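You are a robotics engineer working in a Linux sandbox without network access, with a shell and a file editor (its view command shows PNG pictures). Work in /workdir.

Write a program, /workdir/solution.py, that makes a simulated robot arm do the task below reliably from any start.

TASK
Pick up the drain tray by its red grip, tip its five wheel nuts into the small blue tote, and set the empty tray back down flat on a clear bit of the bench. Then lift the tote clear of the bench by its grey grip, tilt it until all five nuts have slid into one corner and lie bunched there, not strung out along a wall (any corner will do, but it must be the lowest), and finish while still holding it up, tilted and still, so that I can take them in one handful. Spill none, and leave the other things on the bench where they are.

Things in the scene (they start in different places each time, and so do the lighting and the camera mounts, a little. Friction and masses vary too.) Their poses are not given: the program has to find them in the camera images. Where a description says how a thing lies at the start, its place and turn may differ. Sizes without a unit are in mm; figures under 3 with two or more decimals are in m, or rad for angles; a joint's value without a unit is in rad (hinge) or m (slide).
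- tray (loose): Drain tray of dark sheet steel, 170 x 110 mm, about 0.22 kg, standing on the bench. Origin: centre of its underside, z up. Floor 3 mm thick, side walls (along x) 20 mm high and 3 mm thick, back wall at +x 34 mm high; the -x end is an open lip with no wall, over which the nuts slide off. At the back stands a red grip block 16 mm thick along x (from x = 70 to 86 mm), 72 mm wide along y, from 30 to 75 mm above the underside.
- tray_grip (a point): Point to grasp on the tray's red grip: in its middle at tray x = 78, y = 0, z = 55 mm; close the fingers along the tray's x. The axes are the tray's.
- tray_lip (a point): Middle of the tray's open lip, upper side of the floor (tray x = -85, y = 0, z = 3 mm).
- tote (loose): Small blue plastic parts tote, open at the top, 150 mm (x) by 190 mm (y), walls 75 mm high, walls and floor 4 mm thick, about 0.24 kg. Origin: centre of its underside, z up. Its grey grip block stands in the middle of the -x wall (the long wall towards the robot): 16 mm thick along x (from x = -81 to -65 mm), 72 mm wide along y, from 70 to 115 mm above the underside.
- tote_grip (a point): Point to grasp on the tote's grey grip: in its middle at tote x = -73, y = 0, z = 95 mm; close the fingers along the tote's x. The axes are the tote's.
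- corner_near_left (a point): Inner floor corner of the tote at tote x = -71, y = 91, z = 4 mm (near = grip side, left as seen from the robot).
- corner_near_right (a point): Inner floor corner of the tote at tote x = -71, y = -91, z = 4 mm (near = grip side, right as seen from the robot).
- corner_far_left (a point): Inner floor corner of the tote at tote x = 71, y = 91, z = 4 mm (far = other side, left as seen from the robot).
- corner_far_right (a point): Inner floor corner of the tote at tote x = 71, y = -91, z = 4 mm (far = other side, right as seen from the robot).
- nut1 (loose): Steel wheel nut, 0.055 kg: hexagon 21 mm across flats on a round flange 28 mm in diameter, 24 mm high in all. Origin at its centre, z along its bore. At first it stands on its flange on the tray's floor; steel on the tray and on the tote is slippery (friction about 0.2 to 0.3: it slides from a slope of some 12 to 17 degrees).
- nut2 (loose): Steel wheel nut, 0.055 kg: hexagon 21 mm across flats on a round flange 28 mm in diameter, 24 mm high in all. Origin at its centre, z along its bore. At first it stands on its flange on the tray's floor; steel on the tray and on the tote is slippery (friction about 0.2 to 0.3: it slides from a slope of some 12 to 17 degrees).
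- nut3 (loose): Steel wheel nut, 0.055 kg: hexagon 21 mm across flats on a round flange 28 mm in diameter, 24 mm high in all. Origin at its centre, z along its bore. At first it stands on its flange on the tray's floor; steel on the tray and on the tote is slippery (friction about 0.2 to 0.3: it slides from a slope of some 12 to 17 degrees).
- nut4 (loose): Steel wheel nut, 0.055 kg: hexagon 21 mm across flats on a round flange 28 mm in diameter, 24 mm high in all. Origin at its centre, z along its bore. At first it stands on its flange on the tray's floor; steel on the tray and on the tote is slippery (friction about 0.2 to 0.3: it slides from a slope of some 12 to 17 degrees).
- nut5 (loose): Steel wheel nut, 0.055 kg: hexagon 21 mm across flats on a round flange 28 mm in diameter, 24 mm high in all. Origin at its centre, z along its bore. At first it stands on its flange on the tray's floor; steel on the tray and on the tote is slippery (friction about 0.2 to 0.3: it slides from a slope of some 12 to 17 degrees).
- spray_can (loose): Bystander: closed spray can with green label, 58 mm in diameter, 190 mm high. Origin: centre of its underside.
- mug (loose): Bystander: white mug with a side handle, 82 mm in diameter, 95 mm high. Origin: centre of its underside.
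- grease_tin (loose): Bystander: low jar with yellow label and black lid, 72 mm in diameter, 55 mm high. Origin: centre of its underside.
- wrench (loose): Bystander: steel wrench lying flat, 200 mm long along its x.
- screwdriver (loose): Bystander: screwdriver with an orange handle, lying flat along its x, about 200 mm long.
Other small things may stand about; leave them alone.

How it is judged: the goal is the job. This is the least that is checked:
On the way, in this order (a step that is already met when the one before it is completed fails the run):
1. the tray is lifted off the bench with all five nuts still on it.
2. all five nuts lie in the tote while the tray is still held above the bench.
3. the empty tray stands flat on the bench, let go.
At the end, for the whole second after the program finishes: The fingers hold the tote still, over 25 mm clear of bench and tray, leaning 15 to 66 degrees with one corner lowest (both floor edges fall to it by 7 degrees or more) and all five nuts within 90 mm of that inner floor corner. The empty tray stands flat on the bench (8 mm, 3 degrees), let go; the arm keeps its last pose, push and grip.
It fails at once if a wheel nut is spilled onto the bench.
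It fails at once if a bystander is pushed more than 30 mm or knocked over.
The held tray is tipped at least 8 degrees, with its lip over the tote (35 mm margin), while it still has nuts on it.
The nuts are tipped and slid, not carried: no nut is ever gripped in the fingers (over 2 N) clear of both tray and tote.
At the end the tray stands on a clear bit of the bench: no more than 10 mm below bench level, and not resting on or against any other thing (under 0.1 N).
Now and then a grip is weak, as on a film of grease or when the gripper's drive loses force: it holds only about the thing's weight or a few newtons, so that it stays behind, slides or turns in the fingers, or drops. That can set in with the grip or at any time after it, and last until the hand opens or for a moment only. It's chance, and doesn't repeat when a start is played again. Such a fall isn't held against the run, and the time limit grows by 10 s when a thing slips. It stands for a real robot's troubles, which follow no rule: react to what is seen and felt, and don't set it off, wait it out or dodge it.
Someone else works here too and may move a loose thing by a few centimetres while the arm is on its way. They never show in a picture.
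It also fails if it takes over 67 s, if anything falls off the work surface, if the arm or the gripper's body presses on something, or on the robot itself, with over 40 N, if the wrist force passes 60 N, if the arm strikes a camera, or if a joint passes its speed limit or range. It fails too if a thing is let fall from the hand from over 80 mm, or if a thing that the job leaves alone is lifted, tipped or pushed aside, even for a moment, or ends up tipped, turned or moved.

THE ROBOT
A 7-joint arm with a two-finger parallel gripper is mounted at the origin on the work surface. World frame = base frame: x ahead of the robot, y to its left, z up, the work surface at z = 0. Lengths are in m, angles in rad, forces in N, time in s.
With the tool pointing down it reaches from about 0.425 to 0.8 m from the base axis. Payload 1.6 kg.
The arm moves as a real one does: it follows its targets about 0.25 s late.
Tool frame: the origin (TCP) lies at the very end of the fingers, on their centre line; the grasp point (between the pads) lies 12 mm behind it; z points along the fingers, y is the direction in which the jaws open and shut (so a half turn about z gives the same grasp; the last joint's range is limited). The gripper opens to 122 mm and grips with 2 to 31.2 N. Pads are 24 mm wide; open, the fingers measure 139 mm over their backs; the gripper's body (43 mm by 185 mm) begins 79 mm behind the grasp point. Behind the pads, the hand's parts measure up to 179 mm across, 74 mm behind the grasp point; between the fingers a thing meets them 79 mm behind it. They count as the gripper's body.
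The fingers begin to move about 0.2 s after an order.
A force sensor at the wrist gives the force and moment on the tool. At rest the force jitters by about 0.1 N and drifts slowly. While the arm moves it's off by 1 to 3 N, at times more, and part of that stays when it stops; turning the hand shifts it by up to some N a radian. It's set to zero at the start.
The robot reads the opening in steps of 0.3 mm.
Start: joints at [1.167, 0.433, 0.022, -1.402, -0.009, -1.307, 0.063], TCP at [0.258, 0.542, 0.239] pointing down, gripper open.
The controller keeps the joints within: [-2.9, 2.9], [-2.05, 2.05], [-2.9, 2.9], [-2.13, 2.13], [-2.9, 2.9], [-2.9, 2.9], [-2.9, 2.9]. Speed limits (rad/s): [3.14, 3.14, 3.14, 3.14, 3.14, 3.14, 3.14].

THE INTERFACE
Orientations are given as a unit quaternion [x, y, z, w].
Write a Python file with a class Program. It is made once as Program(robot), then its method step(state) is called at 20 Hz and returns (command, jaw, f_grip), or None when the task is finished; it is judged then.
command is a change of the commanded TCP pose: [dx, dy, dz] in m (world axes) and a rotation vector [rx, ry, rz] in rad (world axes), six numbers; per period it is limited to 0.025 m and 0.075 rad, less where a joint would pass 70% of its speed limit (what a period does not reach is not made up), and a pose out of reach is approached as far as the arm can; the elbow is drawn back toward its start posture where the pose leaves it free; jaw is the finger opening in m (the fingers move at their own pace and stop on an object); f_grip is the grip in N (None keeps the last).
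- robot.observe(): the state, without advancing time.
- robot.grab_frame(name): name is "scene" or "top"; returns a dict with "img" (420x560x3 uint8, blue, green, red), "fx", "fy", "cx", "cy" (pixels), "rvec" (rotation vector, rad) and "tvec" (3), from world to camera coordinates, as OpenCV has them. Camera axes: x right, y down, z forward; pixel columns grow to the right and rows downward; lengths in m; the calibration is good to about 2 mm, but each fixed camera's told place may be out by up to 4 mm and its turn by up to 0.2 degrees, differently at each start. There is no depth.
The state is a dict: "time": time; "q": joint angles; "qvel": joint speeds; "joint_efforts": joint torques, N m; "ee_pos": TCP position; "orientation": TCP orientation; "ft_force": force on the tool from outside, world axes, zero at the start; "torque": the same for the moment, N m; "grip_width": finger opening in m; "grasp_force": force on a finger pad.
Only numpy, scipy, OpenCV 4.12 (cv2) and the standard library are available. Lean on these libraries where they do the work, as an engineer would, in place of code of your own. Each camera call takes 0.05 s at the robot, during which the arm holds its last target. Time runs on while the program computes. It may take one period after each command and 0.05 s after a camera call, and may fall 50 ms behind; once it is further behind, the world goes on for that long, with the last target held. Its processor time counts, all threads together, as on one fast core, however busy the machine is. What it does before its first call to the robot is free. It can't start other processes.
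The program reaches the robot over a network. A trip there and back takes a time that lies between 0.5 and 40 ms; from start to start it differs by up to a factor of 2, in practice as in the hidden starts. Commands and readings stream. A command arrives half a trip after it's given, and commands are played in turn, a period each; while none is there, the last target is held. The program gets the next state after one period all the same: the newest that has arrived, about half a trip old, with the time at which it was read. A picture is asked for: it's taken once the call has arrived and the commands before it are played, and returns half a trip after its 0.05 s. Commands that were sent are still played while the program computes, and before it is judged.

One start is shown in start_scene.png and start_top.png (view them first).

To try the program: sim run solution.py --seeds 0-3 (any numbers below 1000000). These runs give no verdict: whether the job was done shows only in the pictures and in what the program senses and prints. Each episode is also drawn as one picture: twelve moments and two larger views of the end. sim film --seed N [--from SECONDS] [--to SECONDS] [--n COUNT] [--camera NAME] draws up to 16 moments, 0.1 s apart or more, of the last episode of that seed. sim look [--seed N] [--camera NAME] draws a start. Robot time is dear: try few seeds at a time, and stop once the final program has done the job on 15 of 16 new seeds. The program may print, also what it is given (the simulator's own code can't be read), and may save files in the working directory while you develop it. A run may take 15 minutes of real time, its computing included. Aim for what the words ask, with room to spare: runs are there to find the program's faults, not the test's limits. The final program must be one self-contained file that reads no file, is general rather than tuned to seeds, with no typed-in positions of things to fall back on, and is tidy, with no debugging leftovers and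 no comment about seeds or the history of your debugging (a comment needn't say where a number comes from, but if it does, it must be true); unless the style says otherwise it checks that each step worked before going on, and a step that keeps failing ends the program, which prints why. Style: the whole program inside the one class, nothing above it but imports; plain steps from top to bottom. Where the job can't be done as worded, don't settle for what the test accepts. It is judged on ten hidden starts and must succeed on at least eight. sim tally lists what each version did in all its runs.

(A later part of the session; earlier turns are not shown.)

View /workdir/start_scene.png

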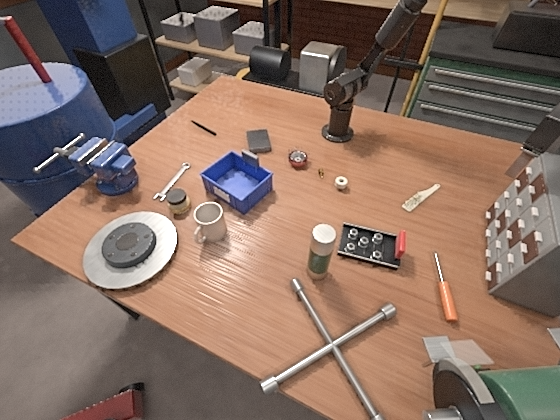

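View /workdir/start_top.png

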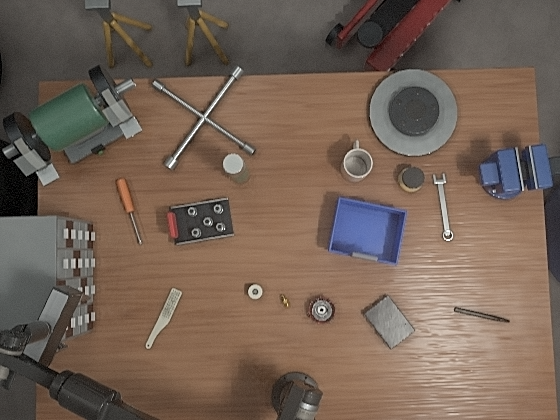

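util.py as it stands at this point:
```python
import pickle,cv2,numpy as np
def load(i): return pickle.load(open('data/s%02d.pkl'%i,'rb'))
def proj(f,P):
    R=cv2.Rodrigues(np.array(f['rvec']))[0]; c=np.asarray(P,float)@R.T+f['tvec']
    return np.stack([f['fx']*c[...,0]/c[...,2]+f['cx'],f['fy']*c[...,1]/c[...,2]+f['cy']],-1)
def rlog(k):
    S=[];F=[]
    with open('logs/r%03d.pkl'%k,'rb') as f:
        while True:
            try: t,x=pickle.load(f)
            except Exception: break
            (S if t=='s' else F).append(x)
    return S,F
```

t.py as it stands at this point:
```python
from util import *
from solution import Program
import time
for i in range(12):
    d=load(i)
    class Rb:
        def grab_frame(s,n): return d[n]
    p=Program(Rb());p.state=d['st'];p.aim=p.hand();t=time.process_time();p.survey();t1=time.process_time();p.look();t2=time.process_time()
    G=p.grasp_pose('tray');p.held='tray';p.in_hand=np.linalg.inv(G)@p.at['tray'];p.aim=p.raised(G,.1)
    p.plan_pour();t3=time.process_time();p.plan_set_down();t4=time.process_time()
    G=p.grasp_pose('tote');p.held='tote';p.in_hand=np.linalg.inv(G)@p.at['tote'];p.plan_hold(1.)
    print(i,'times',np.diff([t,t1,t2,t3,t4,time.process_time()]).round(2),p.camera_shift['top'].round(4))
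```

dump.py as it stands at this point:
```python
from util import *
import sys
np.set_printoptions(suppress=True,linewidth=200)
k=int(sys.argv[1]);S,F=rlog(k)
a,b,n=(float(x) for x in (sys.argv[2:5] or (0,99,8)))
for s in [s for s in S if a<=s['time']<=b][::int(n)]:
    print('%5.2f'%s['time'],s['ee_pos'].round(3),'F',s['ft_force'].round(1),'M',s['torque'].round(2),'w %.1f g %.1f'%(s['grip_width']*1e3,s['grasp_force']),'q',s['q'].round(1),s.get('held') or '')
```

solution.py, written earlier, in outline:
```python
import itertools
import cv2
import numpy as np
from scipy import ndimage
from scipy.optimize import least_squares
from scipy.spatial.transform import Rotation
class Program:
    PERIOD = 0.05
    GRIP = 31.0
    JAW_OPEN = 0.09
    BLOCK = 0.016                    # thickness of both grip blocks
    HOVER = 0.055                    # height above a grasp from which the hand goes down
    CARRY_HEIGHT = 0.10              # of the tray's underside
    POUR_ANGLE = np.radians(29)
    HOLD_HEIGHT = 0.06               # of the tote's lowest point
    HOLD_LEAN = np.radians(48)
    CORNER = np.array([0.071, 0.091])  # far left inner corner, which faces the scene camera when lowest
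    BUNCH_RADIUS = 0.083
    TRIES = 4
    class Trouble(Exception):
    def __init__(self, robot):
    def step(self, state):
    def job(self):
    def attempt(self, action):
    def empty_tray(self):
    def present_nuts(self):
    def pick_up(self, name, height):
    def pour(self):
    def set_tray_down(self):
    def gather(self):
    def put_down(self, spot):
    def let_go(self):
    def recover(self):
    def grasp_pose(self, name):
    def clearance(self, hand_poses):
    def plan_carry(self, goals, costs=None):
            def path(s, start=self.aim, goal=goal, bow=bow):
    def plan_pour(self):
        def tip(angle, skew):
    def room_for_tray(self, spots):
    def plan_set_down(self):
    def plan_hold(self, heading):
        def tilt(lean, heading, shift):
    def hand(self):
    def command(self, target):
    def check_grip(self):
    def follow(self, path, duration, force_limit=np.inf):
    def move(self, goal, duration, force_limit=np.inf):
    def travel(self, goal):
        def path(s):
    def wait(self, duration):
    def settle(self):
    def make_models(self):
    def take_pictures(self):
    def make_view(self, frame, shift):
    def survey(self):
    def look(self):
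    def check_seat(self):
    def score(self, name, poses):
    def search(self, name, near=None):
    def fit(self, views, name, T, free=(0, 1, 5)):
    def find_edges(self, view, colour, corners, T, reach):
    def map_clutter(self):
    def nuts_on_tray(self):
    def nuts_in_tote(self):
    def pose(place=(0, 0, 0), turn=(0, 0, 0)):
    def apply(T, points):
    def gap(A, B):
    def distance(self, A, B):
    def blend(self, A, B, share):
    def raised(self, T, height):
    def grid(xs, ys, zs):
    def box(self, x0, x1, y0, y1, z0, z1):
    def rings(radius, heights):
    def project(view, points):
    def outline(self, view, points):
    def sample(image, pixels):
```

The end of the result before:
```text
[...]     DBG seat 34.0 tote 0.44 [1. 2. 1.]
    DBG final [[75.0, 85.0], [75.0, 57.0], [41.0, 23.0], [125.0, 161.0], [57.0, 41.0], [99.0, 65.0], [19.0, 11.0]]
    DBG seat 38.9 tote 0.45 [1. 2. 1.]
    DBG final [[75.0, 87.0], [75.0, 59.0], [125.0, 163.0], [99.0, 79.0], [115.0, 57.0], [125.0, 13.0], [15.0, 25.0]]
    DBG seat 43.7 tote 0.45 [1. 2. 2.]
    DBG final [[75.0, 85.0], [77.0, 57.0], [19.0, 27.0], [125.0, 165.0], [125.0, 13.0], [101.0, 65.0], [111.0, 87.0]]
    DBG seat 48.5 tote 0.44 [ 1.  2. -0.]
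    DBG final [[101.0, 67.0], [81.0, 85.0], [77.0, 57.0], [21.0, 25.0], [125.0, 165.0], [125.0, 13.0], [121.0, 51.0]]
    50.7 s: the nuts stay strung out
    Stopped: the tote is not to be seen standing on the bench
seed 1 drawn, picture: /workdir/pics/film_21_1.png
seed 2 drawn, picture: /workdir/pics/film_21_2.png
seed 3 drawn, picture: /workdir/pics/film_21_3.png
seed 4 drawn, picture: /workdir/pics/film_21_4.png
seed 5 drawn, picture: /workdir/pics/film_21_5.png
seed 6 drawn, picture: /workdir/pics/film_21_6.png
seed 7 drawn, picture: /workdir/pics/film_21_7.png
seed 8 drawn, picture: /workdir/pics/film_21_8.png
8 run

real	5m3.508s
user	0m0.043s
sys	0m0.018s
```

```bash
cd /workdir; cat >> util.py <<'E'
def replay(p,F,i):
    """set the program up as it was at picture pair i"""
    a,b=F[2*i],F[2*i+1]
    class Rb:
        def grab_frame(s,n): return (a if n=='top' else b)['f']
    p.robot=Rb();p.state=a['st'];p.held=a['held'];p.in_hand=a['in_hand'];p.at={k:v.copy() for k,v in a['things'].items()}
    p.aim=p.hand();p.take_pictures()
def fresh(k):
    from solution import Program
    import io,contextlib
    S,F=rlog(k);p=Program(None);replay(p,F,0);p.at={}
    with contextlib.redirect_stdout(io.StringIO()): p.survey()
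    return p,S,F
E
cat > t.py <<'E'
from util import *
rows=[]
for k in range(1,9):
    p,S,F=fresh(k);row=[]
    I=[i for i in range(len(F)//2) if F[2*i]['held']=='tote' and F[2*i]['st']['ee_pos'][2]>.19][:3]
    for i in I:
        replay(p,F,i);T=p.hand()@p.in_hand
        for c in ((0,1) if i==I[0] else (1,)):
            u=p.project(p.views[c],p.apply(T,(0,0,.03)))
            row.append(cv2.resize(cv2.getRectSubPix(F[2*i+c]['f']['img'],(110,110),tuple(u)),(250,250),interpolation=cv2.INTER_CUBIC))
    rows.append(np.hstack(row))
cv2.imwrite('z.png',np.vstack([np.hstack(rows[i:i+2]) for i in range(0,8,2)]))
E
python3 t.py; python3 dump.py 4 49 73 10; sim tally
```

View /workdir/z.png

View /workdir/pics/film_21_2.png

```text
49.04 [ 0.445 -0.03   0.245] F [-0.9  1.  -4.4] M [ 0.98 -0.59  0.01] w 16.0 g 31.0 q [ 0.3  0.5 -0.1 -1.5 -0.4 -1.8  1.8] tote
49.64 [ 0.445 -0.031  0.246] F [-0.6  0.7 -4.3] M [ 0.97 -0.59  0.  ] w 16.0 g 31.0 q [ 0.3  0.5 -0.1 -1.5 -0.4 -1.8  1.8] tote
50.14 [ 0.444 -0.031  0.248] F [-0.   0.5 -4.8] M [ 0.8  -0.73  0.02] w 16.0 g 31.0 q [ 0.3  0.6 -0.1 -1.5 -0.3 -1.9  1.8] tote
50.64 [ 0.442 -0.029  0.237] F [-0.5 -0.2 -3.9] M [ 0.24 -1.02 -0.01] w 16.0 g 31.0 q [ 0.1  0.6 -0.  -1.3 -0.1 -2.   1.6] tote
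51.14 [ 0.442 -0.032  0.235] F [-0.3 -0.6 -4.5] M [-0.48 -1.03  0.11] w 16.0 g 31.0 q [-0.1  0.6 -0.  -1.3  0.1 -2.   1.5] tote
51.64 [ 0.443 -0.023  0.241] F [-1.   0.4 -4.2] M [-0.41 -1.03 -0.03] w 16.0 g 31.0 q [-0.1  0.6  0.  -1.3  0.1 -2.   1.5] 
52.25 [ 0.443 -0.022  0.242] F [-0.5  0.5 -4.3] M [-0.47 -1.02  0.  ] w 16.0 g 31.0 q [-0.1  0.6  0.  -1.3  0.1 -2.   1.5] 
52.75 [ 0.446 -0.023  0.225] F [-1.9 -0.  -4.5] M [-0.46 -0.81  0.03] w 16.0 g 31.0 q [-0.1  0.6  0.  -1.4  0.1 -1.9  1.5] 
53.25 [ 0.459 -0.02   0.156] F [-0.5  0.8 -4.1] M [-0.16 -0.1   0.02] w 16.0 g 31.0 q [-0.   0.4 -0.  -1.7  0.1 -1.3  1.5] 
53.75 [ 0.465 -0.018  0.117] F [-0.7  0.4 -4.5] M [-0.12  0.47  0.01] w 16.0 g 31.0 q [ 0.1  0.3 -0.  -1.9  0.  -0.9  1.5] 
54.25 [ 0.472 -0.024  0.106] F [-1.3  0.3 -4.8] M [-0.12  0.48 -0.01] w 16.0 g 31.0 q [ 0.1  0.3 -0.1 -1.9  0.  -0.9  1.5] 
54.75 [ 0.472 -0.024  0.088] F [-4.1  0.8  8.1] M [ 0.09  1.12 -0.  ] w 16.0 g 31.1 q [ 0.1  0.4 -0.1 -1.9  0.  -0.8  1.5] 
55.25 [ 0.473 -0.024  0.086] F [-1.8  0.2  0.4] M [0.01 0.03 0.  ] w 46.6 g 0.0 q [ 0.1  0.4 -0.1 -1.9  0.  -0.8  1.5] 
55.75 [ 0.47  -0.024  0.085] F [-0.9  0.3  0.6] M [-0.   -0.02  0.  ] w 90.1 g 0.0 q [ 0.1  0.4 -0.1 -1.9  0.  -0.8  1.5] 
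56.25 [ 0.471 -0.024  0.143] F [-1.2  0.5  0.2] M [ 0.01 -0.01 -0.  ] w 90.1 g 0.0 q [ 0.1  0.3 -0.1 -1.9  0.  -1.   1.5] 
56.99 [ 0.471 -0.024  0.154] F [-1.   0.4  0.5] M [ 0.01 -0.02 -0.01] w 90.1 g 0.0 q [ 0.1  0.3 -0.1 -1.9  0.  -1.   1.5] 
57.49 [ 0.473 -0.025  0.172] F [-1.3  1.1  1.2] M [ 0.02 -0.01  0.01] w 90.1 g 0.0 q [ 0.1  0.3 -0.1 -1.8  0.  -1.   1.6] 
57.99 [ 0.504 -0.052  0.224] F [-2.2  0.3  1. ] M [ 0.01 -0.    0.  ] w 90.1 g 0.0 q [ 0.1  0.3 -0.1 -1.7  0.  -1.2  1.9] 
58.49 [ 0.557 -0.101  0.197] F [-0.7 -0.2  1. ] M [ 0.01 -0.03  0.01] w 90.1 g 0.0 q [ 0.   0.4 -0.2 -1.5  0.1 -1.2  2.5] 
58.99 [ 0.569 -0.116  0.148] F [-0.4  0.6 -0. ] M [ 0.01 -0.01  0.  ] w 90.1 g 0.0 q [ 0.   0.5 -0.2 -1.6  0.1 -1.1  2.7] 
59.49 [ 0.569 -0.114  0.139] F [-0.6  1.1  0.8] M [ 0.01 -0.02  0.01] w 90.1 g 0.0 q [ 0.   0.5 -0.2 -1.6  0.1 -1.1  2.7] 
60.09 [ 0.568 -0.114  0.137] F [-0.7  1.2  0.8] M [ 0.   -0.02  0.01] w 90.1 g 0.0 q [-0.   0.5 -0.2 -1.6  0.1 -1.1  2.7] 
60.59 [ 0.57  -0.115  0.123] F [-0.2  0.9  0.6] M [ 0.01 -0.01  0.01] w 90.1 g 0.0 q [-0.   0.5 -0.2 -1.6  0.1 -1.   2.7] 
61.09 [ 0.571 -0.115  0.085] F [-0.5  0.9  0.8] M [ 0.01 -0.01  0.01] w 90.1 g 0.0 q [-0.   0.6 -0.2 -1.6  0.1 -1.   2.7] 
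61.59 [ 0.571 -0.115  0.083] F [-0.5  0.9  0.7] M [ 0.   -0.01  0.02] w 90.1 g 0.0 q [-0.   0.6 -0.2 -1.6  0.1 -1.   2.7] 
62.20 [ 0.571 -0.115  0.082] F [-0.5  1.3  0.7] M [ 0.01 -0.02  0.01] w 90.1 g 0.0 q [-0.   0.6 -0.2 -1.6  0.1 -1.   2.7] 
62.70 [ 0.571 -0.116  0.116] F [-1.   0.7  0.4] M [ 0.   -0.02  0.01] w 90.1 g 0.0 q [-0.   0.5 -0.2 -1.6  0.1 -1.   2.7] 
63.20 [ 0.572 -0.109  0.138] F [-0.7  0.4  0.6] M [-0.01 -0.01  0.01] w 90.1 g 0.0 q [-0.   0.5 -0.2 -1.6  0.1 -1.1  2.8] 
63.70 [ 0.569 -0.073  0.138] F [-0.1  1.3  1. ] M [ 0.01 -0.01  0.01] w 90.1 g 0.0 q [ 0.1  0.5 -0.2 -1.6  0.1 -1.1  2.8] 
64.20 [ 0.568 -0.075  0.138] F [-0.8  1.2  0.4] M [-0.   -0.    0.01] w 90.1 g 0.0 q [ 0.1  0.5 -0.2 -1.6  0.1 -1.1  2.8] 
64.80 [ 0.567 -0.072  0.139] F [-0.5  1.1  0.8] M [ 0.   -0.01  0.01] w 90.1 g 0.0 q [ 0.1  0.5 -0.2 -1.6  0.1 -1.1  2.8] 
65.30 [ 0.57  -0.072  0.12 ] F [-0.3  1.2  0.7] M [ 0.01 -0.01  0.01] w 90.1 g 0.0 q [ 0.1  0.5 -0.2 -1.6  0.1 -1.   2.8] 
65.80 [ 0.567 -0.072  0.085] F [-0.6  1.3  0.7] M [ 0.01 -0.03  0.01] w 90.1 g 0.0 q [ 0.1  0.6 -0.2 -1.6  0.1 -0.9  2.8] 
66.30 [ 0.567 -0.072  0.082] F [-0.2  1.3  0.6] M [ 0.   -0.01  0.01] w 90.1 g 0.0 q [ 0.1  0.6 -0.2 -1.7  0.1 -0.9  2.8] 
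66.95 [ 0.566 -0.073  0.082] F [-0.6  1.2  0.4] M [ 0.   -0.01  0.01] w 90.1 g 0.0 q [ 0.1  0.6 -0.2 -1.6  0.1 -0.9  2.8] 
67.45 [ 0.567 -0.073  0.082] F [-0.5  1.2  0.5] M [ 0.01 -0.01  0.02] w 3.7 g 0.0 q [ 0.1  0.6 -0.2 -1.6  0.1 -0.9  2.8] 
67.95 [ 0.567 -0.073  0.082] F [-0.5  1.1  0.5] M [ 0.01 -0.02  0.01] w 0.3 g 0.0 q [ 0.1  0.6 -0.2 -1.6  0.1 -0.9  2.8] 
68.62 [ 0.567 -0.073  0.082] F [-0.4  1.2  0.6] M [ 0.01 -0.02  0.  ] w 21.8 g 0.0 q [ 0.1  0.6 -0.2 -1.6  0.1 -0.9  2.8] 
69.12 [ 0.567 -0.073  0.083] F [-0.6  1.3  0.3] M [ 0.   -0.03  0.02] w 89.8 g 0.0 q [ 0.1  0.6 -0.2 -1.6  0.1 -0.9  2.8] 
69.62 [ 0.568 -0.073  0.138] F [-0.8  0.7  1. ] M [ 0.   -0.01  0.02] w 90.1 g 0.0 q [ 0.1  0.5 -0.2 -1.6  0.1 -1.1  2.9] 
70.30 [ 0.567 -0.073  0.152] F [-0.5  1.1  0.5] M [-0.   -0.02  0.01] w 90.1 g 0.0 q [ 0.1  0.5 -0.3 -1.6  0.1 -1.1  2.9] 
70.80 [ 0.566 -0.074  0.167] F [-0.6  1.1  0.6] M [ 0.02 -0.03  0.01] w 90.1 g 0.0 q [ 0.1  0.5 -0.3 -1.5  0.1 -1.1  2.9] 
71.30 [ 0.533 -0.068  0.205] F [0.6 0.5 0.4] M [-0.01 -0.05  0.02] w 90.1 g 0.0 q [ 0.5  0.7 -1.  -1.5  0.6 -1.3  2.9] 
71.80 [ 0.483 -0.042  0.199] F [0.  1.4 1.1] M [-0.  0.  0.] w 90.1 g 0.0 q [ 0.4  1.5 -2.1 -1.6  1.4 -2.1  2.9] 
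72.30 [ 0.474 -0.034  0.149] F [ 0.9 -0.9  1.3] M [-0.1  -0.06  0.01] w 90.1 g 0.0 q [ 0.1  1.9 -2.7 -1.8  1.8 -2.7  2.9] 
version 1, grab.py: 12 runs, on seeds 0-11; peak wrist force 1 N, highest fall 0 mm, largest shift of a thing to be left alone 0 mm
version 2, dev.py: 1 runs, on seeds 0; peak wrist force 6 N, highest fall 46 mm, largest shift of a thing to be left alone 0 mm
version 3, dev.py: 8 runs, on seeds 1-8; peak wrist force 12 N, highest fall 44 mm, largest shift of a thing to be left alone 0 mm
The program as it stands hasn't run.
```

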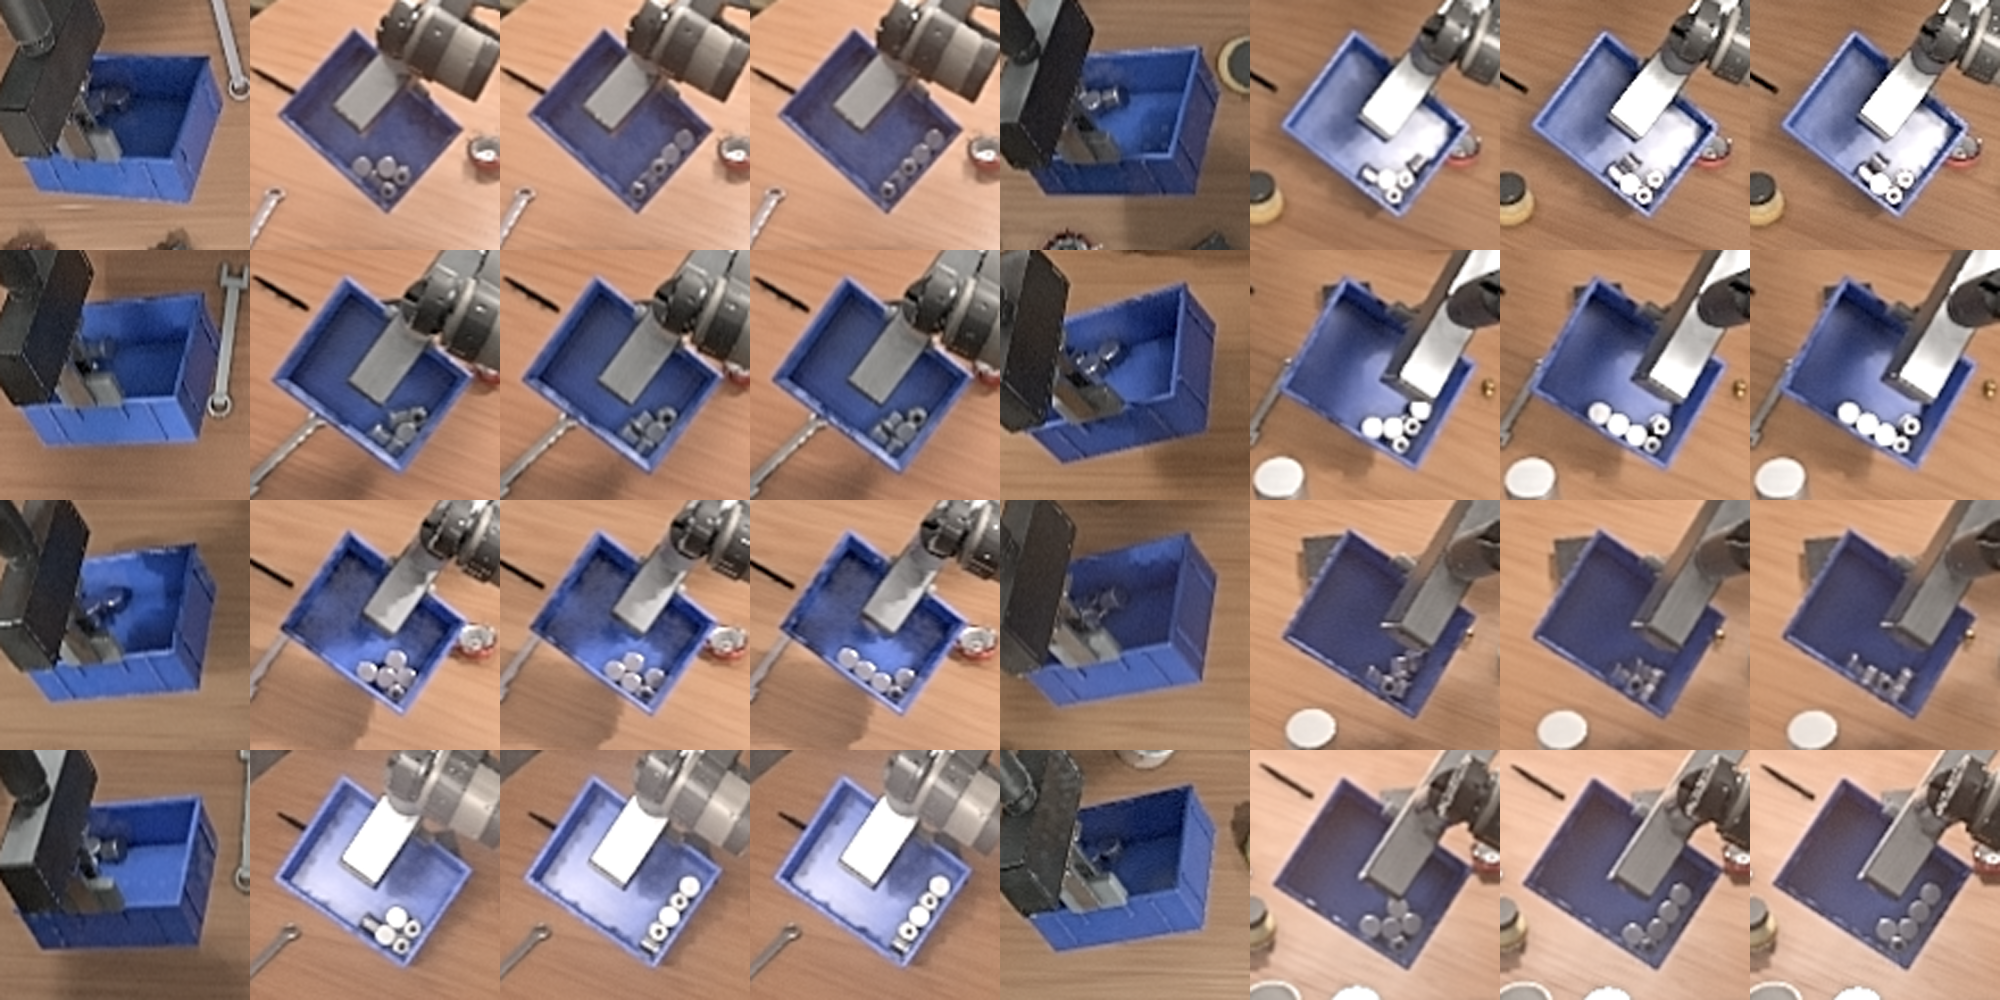

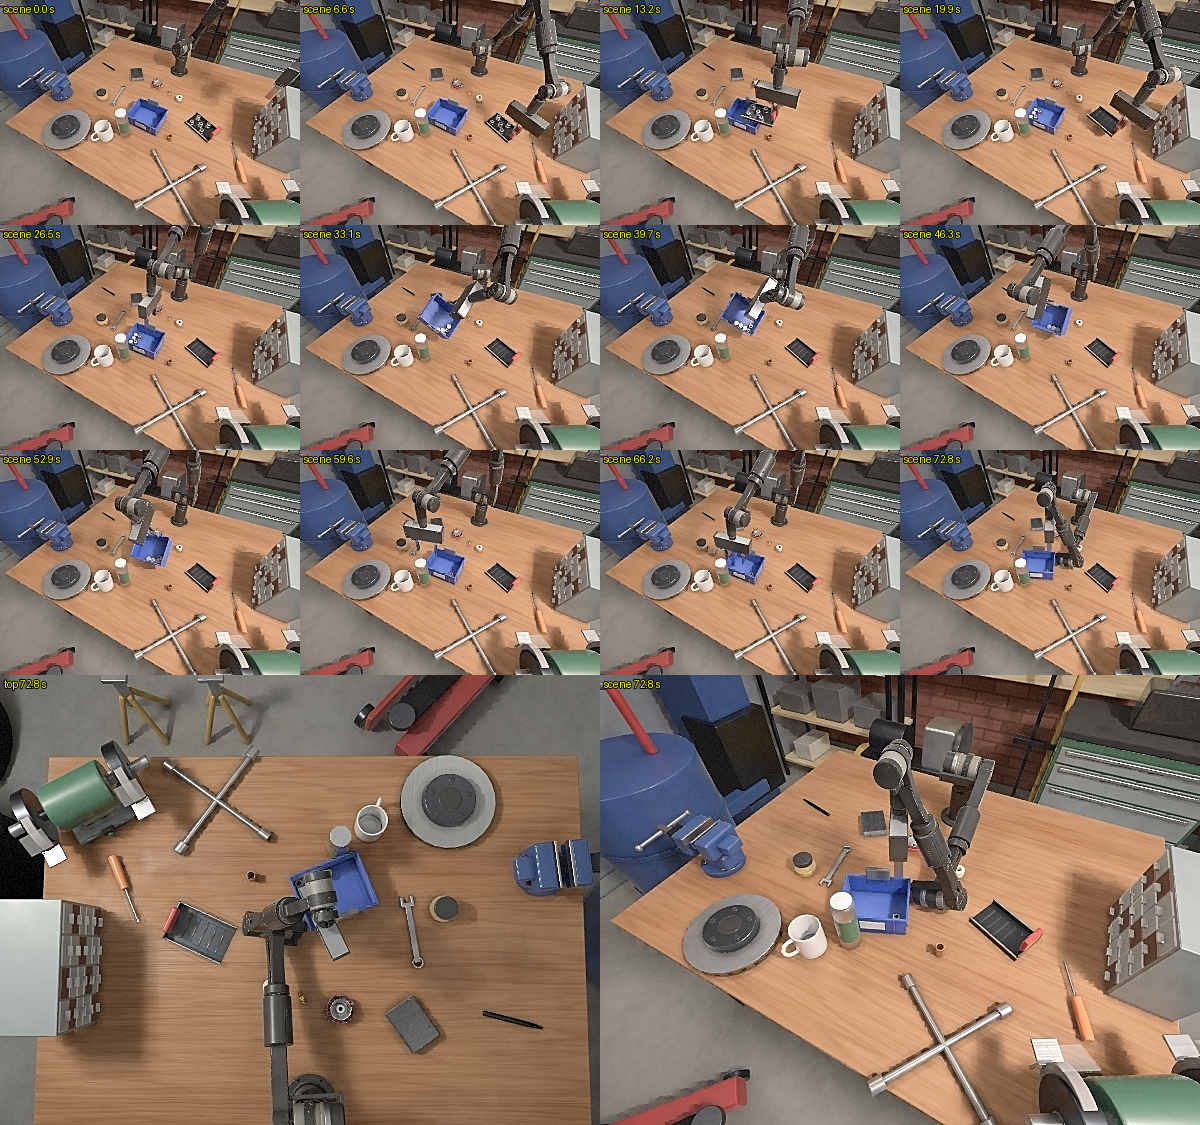

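```bash
cd /workdir; cat > t.py <<'E'
from util import *
rows=[]
for k,tt in ((4,10.8),(1,11.3),(6,55.9),(8,14.3)):
    p,S,F=fresh(k);row=[]
    i=int(np.argmin([abs(f['st']['time']-tt) for f in F[::2]]))
    replay(p,F,i);T0=p.at['tote'];T1,m=p.fit(p.views,'tote',T0);print(m,p.gap(T0,T1).round(3))
    for c in (0,1):
        im=cv2.resize(F[2*i+c]['f']['img'],None,fx=4,fy=4,interpolation=cv2.INTER_CUBIC)
        for T,col in((T0,(0,255,0)),(T1,(0,255,255))):
            cv2.polylines(im,[cv2.convexHull((p.project(p.views[c],p.apply(T,p.models['tote']['parts'][0][1]))*4+1.5).round().astype(np.int32))],True,col)
        row.append(cv2.getRectSubPix(im,(460,400),tuple(4*p.project(p.views[c],T0[:3,3]+[0,0,.04]))))
    rows.append(np.hstack(row))
cv2.imwrite('z.png',np.vstack([np.hstack(rows[i:i+2]) for i in range(0,4,2)]))
E
python3 t.py; python3 - <<'E'
import sys; sys.path.insert(0,'/workdir')
from util import *
for k in range(1,9):
    S,F=rlog(k)
    print(k,[(round(s['time'],1),round(s['grip_width']*1e3,1),round(s['grasp_force'],1)) for s in S if s['held'] and (abs(s['grip_width']-.016)>.0005 or abs(s['grasp_force']-31)>1)][:8])
E
python3 dump.py 3 52 58 4
```

View /workdir/z.png

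```text
0.4644808743169399 [ 0.    -0.008  0.     0.     0.     0.064]
0.4682080924855491 [-0.002 -0.011  0.     0.     0.     0.089]
0.11173184357541899 [-0.001 -0.     0.     0.     0.    -0.009]
0.33146067415730335 [-0.    -0.008  0.     0.     0.    -0.02 ]
1 []
2 []
3 [(7.5, 16.0, 26.2)]
4 [(29.1, 16.0, 20.7), (29.1, 16.0, 17.2), (29.2, 16.0, 16.8), (29.2, 16.0, 16.8)]
5 []
6 []
7 []
8 []
52.04 [ 0.464 -0.095  0.24 ] F [ 0.6  0.2 -6.5] M [-0.73 -0.94 -0.01] w 16.0 g 31.0 q [-0.3  0.7  0.1 -1.2  0.1 -2.1 -1.6] 
52.24 [ 0.464 -0.095  0.241] F [ 0.8  0.1 -6.3] M [-0.75 -0.94 -0.02] w 16.0 g 31.0 q [-0.3  0.7  0.1 -1.2  0.1 -2.1 -1.6] 
52.44 [ 0.464 -0.094  0.242] F [ 0.9  0.4 -6.4] M [-0.75 -0.95 -0.02] w 16.0 g 31.0 q [-0.3  0.7  0.1 -1.2  0.1 -2.1 -1.6] 
52.74 [ 0.464 -0.094  0.241] F [ 0.8  0.2 -6.3] M [-0.75 -0.95 -0.01] w 16.0 g 31.0 q [-0.3  0.7  0.1 -1.2  0.1 -2.1 -1.6] 
52.94 [ 0.464 -0.094  0.24 ] F [ 1.   0.4 -6.2] M [-0.73 -0.92 -0.02] w 16.0 g 31.0 q [-0.3  0.7  0.1 -1.2  0.1 -2.1 -1.6] 
53.14 [ 0.465 -0.095  0.232] F [ 0.7  0.9 -5.6] M [-0.69 -0.81  0.01] w 16.0 g 31.0 q [-0.3  0.7  0.1 -1.3  0.1 -2.  -1.6] 
53.34 [ 0.469 -0.095  0.213] F [ 1.2 -0.2 -5.3] M [-0.58 -0.65 -0.02] w 16.0 g 31.0 q [-0.3  0.6  0.1 -1.3  0.1 -1.9 -1.6] 
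53.54 [ 0.474 -0.095  0.185] F [ 1.2  1.1 -5.5] M [-0.49 -0.37 -0.01] w 16.0 g 31.0 q [-0.2  0.5  0.  -1.5  0.1 -1.6 -1.6] 
53.74 [ 0.48  -0.094  0.155] F [-0.6  1.4 -5.6] M [-0.38 -0.05 -0.02] w 16.0 g 31.0 q [-0.2  0.5  0.  -1.6  0.1 -1.4 -1.6] 
53.94 [ 0.484 -0.092  0.131] F [ 0.9 -0.5 -5.4] M [-0.27  0.23 -0.02] w 16.0 g 31.0 q [-0.1  0.4 -0.  -1.7  0.  -1.1 -1.6] 
54.14 [ 0.484 -0.089  0.119] F [-0.  -0.  -5.2] M [-0.11  0.49  0.05] w 16.0 g 31.1 q [-0.1  0.4 -0.  -1.8  0.  -1.  -1.6] 
54.34 [ 0.489 -0.093  0.115] F [ 1.1  0.6 -4.5] M [-0.15  0.36 -0.04] w 16.0 g 31.1 q [-0.1  0.4 -0.  -1.8  0.  -0.9 -1.6] 
54.54 [ 0.49  -0.097  0.113] F [ 0.4  0.3 -4.6] M [-0.1   0.47 -0.01] w 16.0 g 31.1 q [-0.1  0.4 -0.  -1.8  0.  -0.9 -1.6] 
54.74 [ 0.492 -0.098  0.106] F [ 1.   0.3 -4.4] M [-0.09  0.46 -0.  ] w 16.0 g 31.1 q [-0.1  0.4 -0.  -1.9  0.  -0.9 -1.6] 
54.94 [ 0.492 -0.098  0.094] F [ 0.6 -0.1 -4.8] M [-0.09  0.49 -0.01] w 16.0 g 31.1 q [-0.1  0.4 -0.  -1.9  0.  -0.9 -1.6] 
55.14 [ 0.492 -0.098  0.087] F [ 0.5  0.5 -4.8] M [-0.09  0.49 -0.01] w 16.0 g 31.1 q [-0.1  0.4 -0.  -1.9  0.  -0.9 -1.6] 
55.34 [ 0.492 -0.098  0.085] F [ 0.4  0.4 -4.3] M [-0.06  0.48  0.  ] w 16.0 g 31.1 q [-0.1  0.4 -0.  -1.9  0.  -0.9 -1.6] 
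55.54 [ 0.492 -0.098  0.084] F [ 0.2  0.5 -3.8] M [-0.05  0.44  0.01] w 16.0 g 31.0 q [-0.1  0.4 -0.  -1.9  0.  -0.9 -1.6] 
55.74 [ 0.493 -0.098  0.085] F [0.3 0.2 1.1] M [ 0.03 -0.02 -0.01] w 46.6 g 0.0 q [-0.1  0.4 -0.  -1.9  0.  -0.9 -1.6] 
55.94 [ 0.493 -0.098  0.085] F [0.4 0.7 0.5] M [ 0.02 -0.01  0.  ] w 84.7 g 0.0 q [-0.1  0.4 -0.  -1.9  0.  -0.9 -1.6] 
56.14 [ 0.492 -0.098  0.085] F [0.7 0.4 1. ] M [ 0.01 -0.01  0.01] w 89.8 g 0.0 q [-0.1  0.4 -0.  -1.9  0.  -0.9 -1.6] 
56.34 [ 0.487 -0.097  0.089] F [-0.1  0.2 -0.2] M [ 0.02 -0.01 -0.  ] w 90.1 g 0.0 q [-0.1  0.4 -0.  -1.9  0.  -0.9 -1.6] 
56.54 [ 0.491 -0.098  0.119] F [ 0.1 -0.1  1. ] M [ 0.01 -0.01 -0.01] w 90.1 g 0.0 q [-0.1  0.4 -0.  -1.8  0.  -0.9 -1.6] 
56.74 [ 0.491 -0.098  0.143] F [0.7 1.  1.8] M [ 0.   -0.01 -0.01] w 90.1 g 0.0 q [-0.1  0.3 -0.  -1.8  0.  -1.  -1.6] 
56.94 [ 0.491 -0.098  0.151] F [0.4 0.3 1.4] M [ 0.02 -0.01 -0.  ] w 90.1 g 0.0 q [-0.1  0.3 -0.  -1.8  0.  -1.  -1.6] 
57.56 [ 0.492 -0.098  0.154] F [0.4 0.4 0.9] M [-0.   -0.02 -0.  ] w 90.1 g 0.0 q [-0.1  0.3 -0.  -1.8  0.  -1.  -1.6] 
57.76 [ 0.492 -0.098  0.154] F [0.6 0.6 0.9] M [ 0.01 -0.01 -0.  ] w 90.1 g 0.0 q [-0.1  0.3 -0.  -1.8  0.  -1.  -1.6] 
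57.96 [ 0.494 -0.099  0.154] F [0.1 0.6 1. ] M [ 0.03 -0.01 -0.01] w 90.1 g 0.0 q [-0.1  0.3 -0.  -1.8  0.  -1.  -1.6]
```

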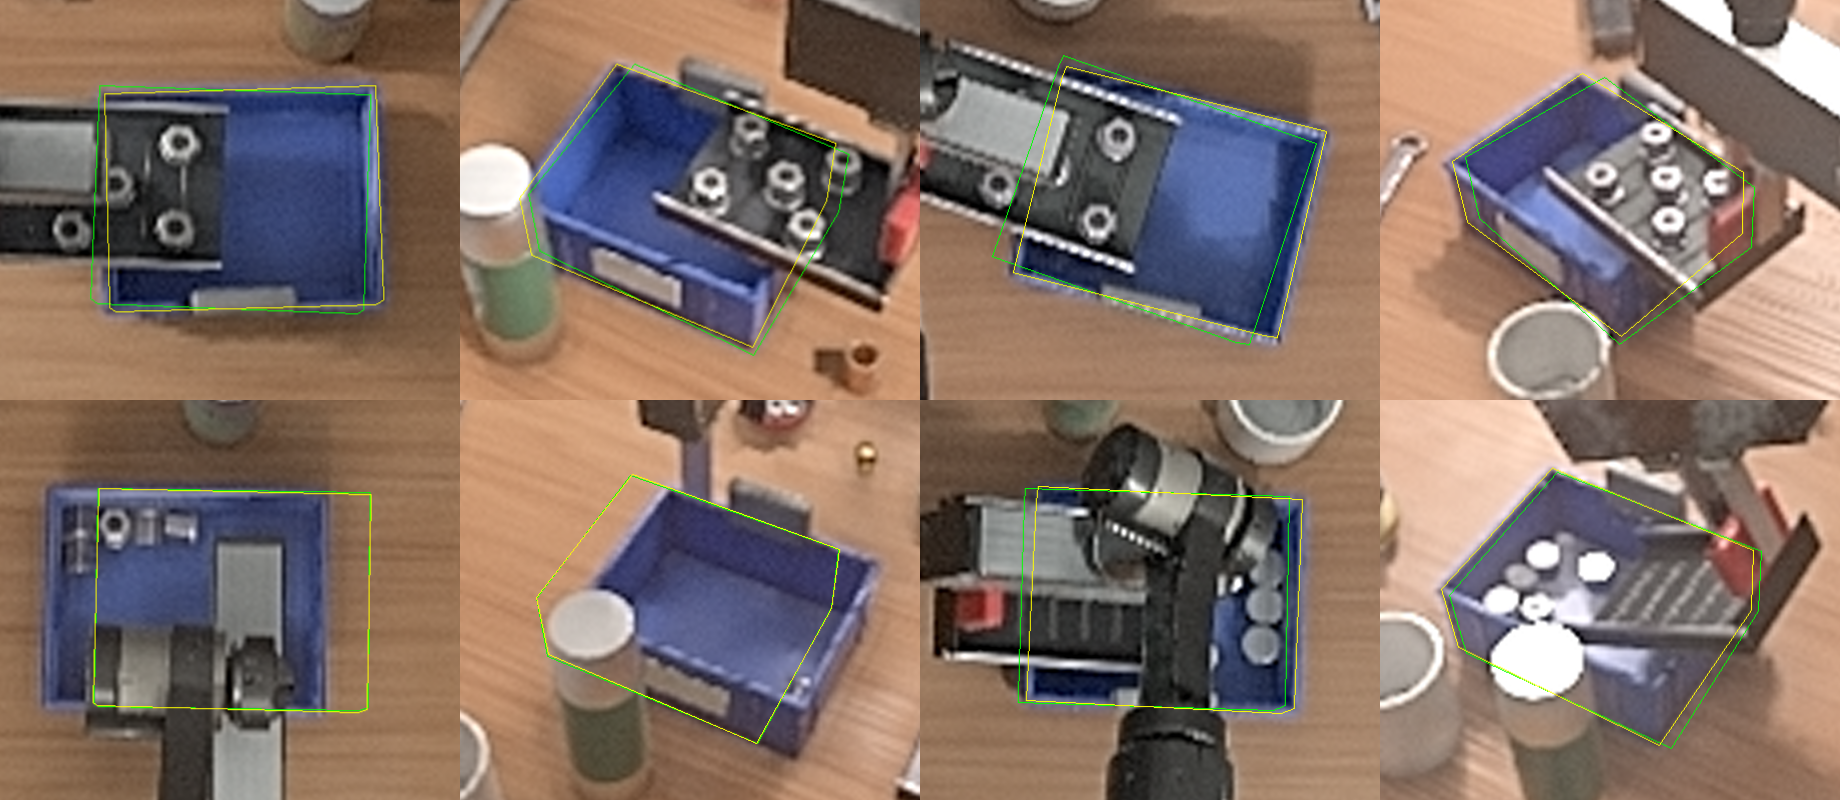

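```bash
cd /workdir; python3 dump.py 4 28.6 31 1 | cut -c1-100; python3 dump.py 3 7.1 8.6 1| cut -c1-100;python3 dump.py 4 9 11 2| cut -c1-100
```

```text
28.63 [ 0.473 -0.024  0.084] F [-0.4  0.2  0.6] M [-0.03  0.03 -0.03] w 16.0 g 30.9 q [ 0.2  0.4 -0.
28.68 [ 0.473 -0.024  0.084] F [-0.5  0.3  1.3] M [ 0.01  0.01 -0.05] w 16.0 g 30.9 q [ 0.2  0.4 -0.
28.73 [ 0.473 -0.024  0.084] F [-0.5  0.2  1.9] M [-0.    0.03 -0.06] w 16.0 g 30.9 q [ 0.2  0.4 -0.
28.78 [ 0.473 -0.024  0.084] F [-0.6  0.2  1.8] M [ 0.01 -0.   -0.05] w 16.0 g 30.9 q [ 0.2  0.4 -0.
28.83 [ 0.473 -0.024  0.084] F [-0.7  0.3  2.4] M [ 0.02  0.   -0.05] w 16.0 g 30.9 q [ 0.2  0.4 -0.
28.88 [ 0.473 -0.024  0.084] F [-0.8  0.4  3. ] M [ 0.02 -0.   -0.07] w 16.0 g 30.9 q [ 0.2  0.4 -0.
28.93 [ 0.473 -0.024  0.084] F [-0.8  0.3  3.5] M [ 0.03 -0.02 -0.07] w 16.0 g 30.9 q [ 0.2  0.4 -0.
28.98 [ 0.473 -0.024  0.084] F [-0.6  0.4  3.7] M [ 0.04 -0.05 -0.07] w 16.0 g 30.9 q [ 0.2  0.4 -0.
29.03 [ 0.473 -0.024  0.084] F [-0.1  0.1  2.6] M [ 0.03 -0.17 -0.09] w 16.0 g 30.9 q [ 0.2  0.4 -0.
29.08 [ 0.472 -0.024  0.084] F [ 0.1 -0.6  0.6] M [-0.05 -0.16 -0.02] w 16.0 g 20.7 q [ 0.2  0.4 -0.
29.13 [ 0.471 -0.024  0.084] F [-0.6  0.1 -1.1] M [-0.01 -0.19 -0.  ] w 16.0 g 17.2 q [ 0.2  0.4 -0.
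29.18 [ 0.47  -0.024  0.085] F [-0.1  0.2 -0.5] M [ 0.02 -0.32  0.01] w 16.0 g 16.8 q [ 0.2  0.4 -0.
29.23 [ 0.469 -0.024  0.087] F [ 0.3 -0.2 -0. ] M [ 0.02 -0.38 -0.  ] w 16.0 g 16.8 q [ 0.2  0.4 -0.
29.28 [ 0.467 -0.024  0.09 ] F [ 0.6 -0.2 -4.1] M [-0.01 -0.05 -0.  ] w 16.0 g 31.0 q [ 0.2  0.4 -0.
29.33 [ 0.464 -0.023  0.092] F [ 0.3  0.6 -5.8] M [0.21 0.18 0.02] w 16.0 g 31.0 q [ 0.2  0.4 -0.2 -
29.38 [ 0.461 -0.023  0.095] F [-3.   0.5 -5.8] M [ 0.29  0.71 -0.02] w 16.0 g 31.0 q [ 0.2  0.4 -0.
29.43 [ 0.462 -0.023  0.099] F [-1.8 -0.1 -5.8] M [ 0.07  0.59 -0.07] w 16.0 g 31.0 q [ 0.2  0.4 -0.
29.48 [ 0.466 -0.024  0.106] F [ 0.7  0.1 -4.4] M [ 0.21  0.24 -0.01] w 16.0 g 31.0 q [ 0.2  0.4 -0.
29.53 [ 0.469 -0.024  0.112] F [ 1.2  1.  -3.6] M [0.21 0.1  0.06] w 16.0 g 31.0 q [ 0.2  0.4 -0.2 -
29.58 [ 0.47  -0.024  0.118] F [-0.3 -0.3 -3.9] M [ 0.12  0.25 -0.01] w 16.0 g 31.0 q [ 0.2  0.3 -0.
29.63 [ 0.47  -0.024  0.123] F [-1.1 -0.5 -4.2] M [ 0.18  0.38 -0.  ] w 16.0 g 31.0 q [ 0.2  0.3 -0.
29.68 [ 0.47  -0.024  0.127] F [-1.9  0.5 -4.5] M [ 0.17  0.4  -0.01] w 16.0 g 31.0 q [ 0.2  0.3 -0.
29.73 [ 0.47  -0.023  0.131] F [-1.3  0.7 -4.2] M [0.16 0.36 0.  ] w 16.0 g 31.0 q [ 0.2  0.3 -0.2 -
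29.78 [ 0.471 -0.023  0.134] F [-1.2  0.6 -4.6] M [ 0.18  0.33 -0.  ] w 16.0 g 31.0 q [ 0.2  0.3 -0.
29.83 [ 0.471 -0.023  0.137] F [-1.1  0.1 -4.7] M [ 0.17  0.31 -0.  ] w 16.0 g 31.0 q [ 0.2  0.3 -0.
29.88 [ 0.471 -0.023  0.139] F [-1.3 -0.1 -4.6] M [ 0.17  0.33 -0.  ] w 16.0 g 31.0 q [ 0.2  0.3 -0.
29.93 [ 0.471 -0.023  0.141] F [-1.5 -0.3 -4.9] M [ 0.18  0.34 -0.01] w 16.0 g 31.0 q [ 0.2  0.3 -0.
29.98 [ 0.471 -0.024  0.142] F [-1.2 -0.1 -4.6] M [0.17 0.36 0.  ] w 16.0 g 31.0 q [ 0.2  0.3 -0.2 -
30.03 [ 0.471 -0.024  0.143] F [-1.2  0.1 -4.6] M [ 0.18  0.36 -0.01] w 16.0 g 31.0 q [ 0.2  0.3 -0.
30.08 [ 0.471 -0.024  0.143] F [-1.2  0.1 -4.7] M [ 0.17  0.35 -0.  ] w 16.0 g 31.0 q [ 0.2  0.3 -0.
30.13 [ 0.471 -0.024  0.144] F [-1.1  0.2 -4.5] M [ 0.17  0.35 -0.  ] w 16.0 g 31.0 q [ 0.2  0.3 -0.
30.28 [ 0.471 -0.024  0.144] F [-1.1  0.4 -4.6] M [ 0.18  0.36 -0.01] w 16.0 g 31.0 q [ 0.2  0.3 -0.
30.33 [ 0.471 -0.024  0.144] F [-1.1  0.2 -4.5] M [ 0.17  0.35 -0.01] w 16.0 g 31.0 q [ 0.2  0.3 -0.
30.38 [ 0.471 -0.024  0.144] F [-1.1  0.2 -5. ] M [ 0.17  0.36 -0.  ] w 16.0 g 31.0 q [ 0.2  0.3 -0.
30.43 [ 0.471 -0.024  0.145] F [-1.1  0.2 -5.1] M [ 0.17  0.38 -0.01] w 16.0 g 31.0 q [ 0.2  0.3 -0.
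30.48 [ 0.472 -0.024  0.146] F [-1.3  0.1 -4. ] M [ 0.19  0.39 -0.  ] w 16.0 g 31.0 q [ 0.2  0.3 -0.
30.53 [ 0.471 -0.024  0.147] F [ 0.2  0.7 -4.6] M [0.16 0.13 0.02] w 16.0 g 31.0 q [ 0.2  0.3 -0.2 -
30.58 [ 0.468 -0.024  0.147] F [ 0.7  0.2 -4.6] M [0.23 0.16 0.08] w 16.0 g 31.0 q [ 0.2  0.3 -0.2 -
30.63 [ 0.463 -0.024  0.147] F [-1.9  0.  -4.4] M [0.17 0.41 0.  ] w 16.0 g 31.0 q [ 0.2  0.3 -0.2 -
30.68 [ 0.459 -0.025  0.146] F [-2.8  0.3 -4.6] M [ 0.21  0.53 -0.04] w 16.0 g 31.0 q [ 0.2  0.3 -0.
30.73 [ 0.457 -0.025  0.145] F [-2.  -0.2 -4.4] M [ 0.13  0.49 -0.  ] w 16.0 g 31.0 q [ 0.2  0.3 -0.
30.78 [ 0.456 -0.025  0.145] F [-1.2  0.3 -4.7] M [0.2  0.38 0.01] w 16.0 g 31.0 q [ 0.2  0.3 -0.2 -
30.83 [ 0.455 -0.026  0.146] F [-1.1 -0.  -4.4] M [ 0.14  0.32 -0.  ] w 16.0 g 31.0 q [ 0.2  0.3 -0.
30.88 [ 0.454 -0.026  0.145] F [-1.1  0.1 -4.8] M [ 0.18  0.38 -0.01] w 16.0 g 31.0 q [ 0.2  0.3 -0.
30.93 [ 0.453 -0.025  0.145] F [-1.4  0.1 -4.6] M [ 0.2   0.42 -0.  ] w 16.0 g 31.0 q [ 0.2  0.3 -0.
30.98 [ 0.453 -0.025  0.145] F [-1.3  0.  -4.7] M [ 0.18  0.37 -0.02] w 16.0 g 31.0 q [ 0.2  0.3 -0.
 7.12 [0.599 0.384 0.043] F [-3.2 -1.4  4.8] M [-0.22  0.19 -0.04] w 16.0 g 31.0 q [ 0.6  0.8  0.  -
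 7.17 [0.599 0.384 0.043] F [-3.1 -1.9  5. ] M [-0.25  0.2  -0.04] w 16.0 g 31.0 q [ 0.6  0.8  0.  -
 7.22 [0.599 0.384 0.043] F [-3.3 -1.8  5.4] M [-0.27  0.23 -0.04] w 16.0 g 31.0 q [ 0.6  0.8  0.  -
 7.27 [0.599 0.384 0.043] F [-3.4 -2.2  5.7] M [-0.29  0.25 -0.05] w 16.0 g 31.0 q [ 0.6  0.8  0.  -
 7.32 [0.599 0.384 0.043] F [-2.6 -1.8  4.1] M [-0.22  0.1  -0.06] w 16.0 g 31.0 q [ 0.6  0.8  0.  -
 7.37 [0.599 0.384 0.043] F [-1.3 -1.2  1. ] M [-0.12 -0.16 -0.07] w 16.0 g 31.0 q [ 0.6  0.8  0.  -
 7.42 [0.599 0.384 0.043] F [-1.3 -1.  -2.6] M [-0.14 -0.16 -0.01] w 16.0 g 31.0 q [ 0.6  0.8  0.  -
 7.47 [0.597 0.384 0.044] F [-0.5 -0.3 -1.6] M [ 0.22 -0.05 -0.01] w 16.0 g 26.2 q [ 0.6  0.8  0.  -
 7.52 [0.595 0.384 0.047] F [-1.4 -2.2 -2.3] M [ 0.18 -0.03  0.01] w 16.0 g 31.1 q [ 0.6  0.8  0.  -
 7.57 [0.594 0.385 0.051] F [-2.3  0.3 -5.7] M [ 0.52  0.1  -0.02] w 16.0 g 31.1 q [ 0.6  0.8  0.  -
 7.62 [0.594 0.386 0.056] F [-2.5 -0.4 -6.1] M [ 0.38  0.1  -0.02] w 16.0 g 31.0 q [ 0.6  0.8  0.  -
 7.67 [0.594 0.386 0.063] F [-2.7 -1.9 -5.2] M [ 0.33  0.15 -0.  ] w 16.0 g 31.0 q [ 0.6  0.8  0.  -
 7.72 [0.595 0.387 0.071] F [-1.1 -0.1 -4.5] M [ 0.4   0.03 -0.01] w 16.0 g 31.0 q [ 0.6  0.8  0.  -
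 7.77 [0.596 0.388 0.079] F [-1.3 -0.7 -3.7] M [ 0.43  0.02 -0.  ] w 16.0 g 31.0 q [ 0.6  0.8  0.  -
 7.82 [0.597 0.389 0.088] F [-2.   0.3 -3.1] M [ 0.36 -0.03  0.02] w 16.0 g 31.0 q [ 0.6  0.8  0.  -
 7.87 [0.597 0.389 0.095] F [-2.2  0.3 -4.7] M [0.38 0.07 0.01] w 16.0 g 31.0 q [ 0.6  0.8  0.  -1.2
 7.92 [0.597 0.389 0.102] F [-2.4 -0.5 -3.9] M [ 0.35  0.07 -0.01] w 16.0 g 31.0 q [ 0.6  0.7  0.  -
 7.97 [0.597 0.389 0.109] F [-1.3  0.9 -4.3] M [ 0.44  0.09 -0.01] w 16.0 g 31.0 q [ 0.6  0.7  0.  -
 8.02 [0.598 0.388 0.115] F [-2.   0.9 -3.7] M [ 0.39  0.06 -0.01] w 16.0 g 31.0 q [ 0.6  0.7  0.  -
 8.07 [0.598 0.387 0.121] F [-2.4  1.1 -4.6] M [0.34 0.05 0.01] w 16.0 g 31.0 q [ 0.6  0.7  0.  -1.2
 8.12 [0.599 0.386 0.126] F [-1.3  0.2 -4.1] M [ 0.34  0.06 -0.02] w 16.0 g 31.0 q [ 0.6  0.7  0.  -
 8.17 [0.6   0.385 0.13 ] F [-1.2 -0.3 -4.4] M [ 0.35  0.05 -0.  ] w 16.0 g 31.0 q [ 0.6  0.7  0.  -
 8.22 [0.6   0.384 0.134] F [-1.4  0.4 -5. ] M [ 0.36  0.06 -0.01] w 16.0 g 31.0 q [ 0.6  0.7  0.  -
 8.27 [0.6   0.383 0.137] F [-1.8 -0.1 -4.4] M [ 0.36  0.05 -0.01] w 16.0 g 31.0 q [ 0.6  0.7  0.  -
 8.32 [0.601 0.383 0.139] F [-1.9 -0.2 -4.4] M [ 0.36  0.05 -0.01] w 16.0 g 31.0 q [ 0.6  0.7  0.  -
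 8.37 [0.601 0.382 0.14 ] F [-1.8 -0.1 -4.2] M [ 0.35  0.05 -0.01] w 16.0 g 31.0 q [ 0.6  0.7  0.  -
 8.42 [0.601 0.382 0.141] F [-1.4 -0.  -4.2] M [ 0.36  0.06 -0.  ] w 16.0 g 31.0 q [ 0.6  0.7  0.  -
 8.47 [0.601 0.381 0.142] F [-1.5 -0.1 -4.8] M [ 0.36  0.05 -0.01] w 16.0 g 31.0 q [ 0.6  0.7  0.  -
 8.52 [0.601 0.381 0.142] F [-1.8 -0.  -4.6] M [ 0.37  0.06 -0.01] w 16.0 g 31.0 q [ 0.6  0.7  0.  -
 8.57 [0.601 0.381 0.143] F [-1.7 -0.  -4.8] M [ 0.36  0.05 -0.01] w 16.0 g 31.0 q [ 0.6  0.7  0.  -
 9.00 [0.479 0.37  0.147] F [-1.7  1.4 -4.3] M [ 0.55 -0.14 -0.01] w 16.0 g 31.0 q [ 0.7  0.5 -0.  -
 9.10 [0.482 0.359 0.146] F [-1.3 -0.7 -4.7] M [ 0.33 -0.09 -0.  ] w 16.0 g 31.0 q [ 0.7  0.5 -0.  -
 9.20 [0.487 0.346 0.146] F [ 0.2  0.4 -5.8] M [ 0.37 -0.13 -0.01] w 16.0 g 31.0 q [ 0.7  0.5 -0.  -
 9.30 [0.492 0.332 0.146] F [-0.2 -0.1 -4.6] M [ 0.41 -0.09 -0.02] w 16.0 g 31.0 q [ 0.7  0.5 -0.  -
 9.40 [0.498 0.315 0.146] F [-0.5  0.6 -3.7] M [ 0.39 -0.09 -0.02] w 16.0 g 31.0 q [ 0.6  0.5 -0.  -
 9.50 [0.505 0.296 0.146] F [-0.7 -1.1 -5.3] M [ 0.38 -0.08 -0.01] w 16.0 g 31.0 q [ 0.6  0.5 -0.  -
 9.60 [0.512 0.275 0.146] F [ 0.  -1.8 -5.2] M [ 0.37 -0.07 -0.01] w 16.0 g 31.0 q [ 0.6  0.5 -0.  -
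 9.70 [0.519 0.255 0.146] F [ 0.8 -1.5 -4.2] M [ 0.36 -0.07 -0.  ] w 16.0 g 31.0 q [ 0.5  0.5 -0.  -
 9.80 [0.526 0.235 0.146] F [-0.1 -1.2 -4.9] M [ 0.36 -0.06 -0.01] w 16.0 g 31.0 q [ 0.5  0.5 -0.  -
 9.90 [0.532 0.216 0.146] F [-0.5 -0.8 -4.3] M [ 0.36 -0.05 -0.  ] w 16.0 g 31.0 q [ 0.4  0.5 -0.  -
10.00 [0.539 0.197 0.146] F [-1.3  0.1 -3.4] M [ 0.36 -0.04 -0.01] w 16.0 g 31.0 q [ 0.4  0.5 -0.  -
10.10 [0.543 0.182 0.146] F [-0.3 -1.  -4.6] M [ 0.36  0.02 -0.03] w 16.0 g 31.0 q [ 0.4  0.5 -0.  -
10.20 [0.547 0.173 0.146] F [-0.9 -1.1 -4.5] M [ 0.35 -0.03  0.  ] w 16.0 g 31.0 q [ 0.4  0.5 -0.  -
10.30 [0.549 0.164 0.146] F [ 0.4 -1.5 -5. ] M [ 0.26 -0.05 -0.  ] w 16.0 g 31.0 q [ 0.3  0.5 -0.  -
10.40 [0.55  0.162 0.146] F [-0.6 -0.4 -4.7] M [ 0.36 -0.01 -0.02] w 16.0 g 31.0 q [ 0.3  0.5  0.  -
10.50 [0.549 0.162 0.145] F [-0.5 -0.2 -4.5] M [ 0.4  -0.   -0.02] w 16.0 g 31.0 q [ 0.3  0.5  0.  -
10.60 [0.549 0.161 0.145] F [-0.6 -0.3 -4.5] M [ 0.36 -0.   -0.01] w 16.0 g 31.0 q [ 0.3  0.5  0.  -
10.70 [0.549 0.162 0.145] F [-0.3  0.  -4.6] M [ 0.38  0.01 -0.  ] w 16.0 g 31.0 q [ 0.3  0.5  0.  -
```

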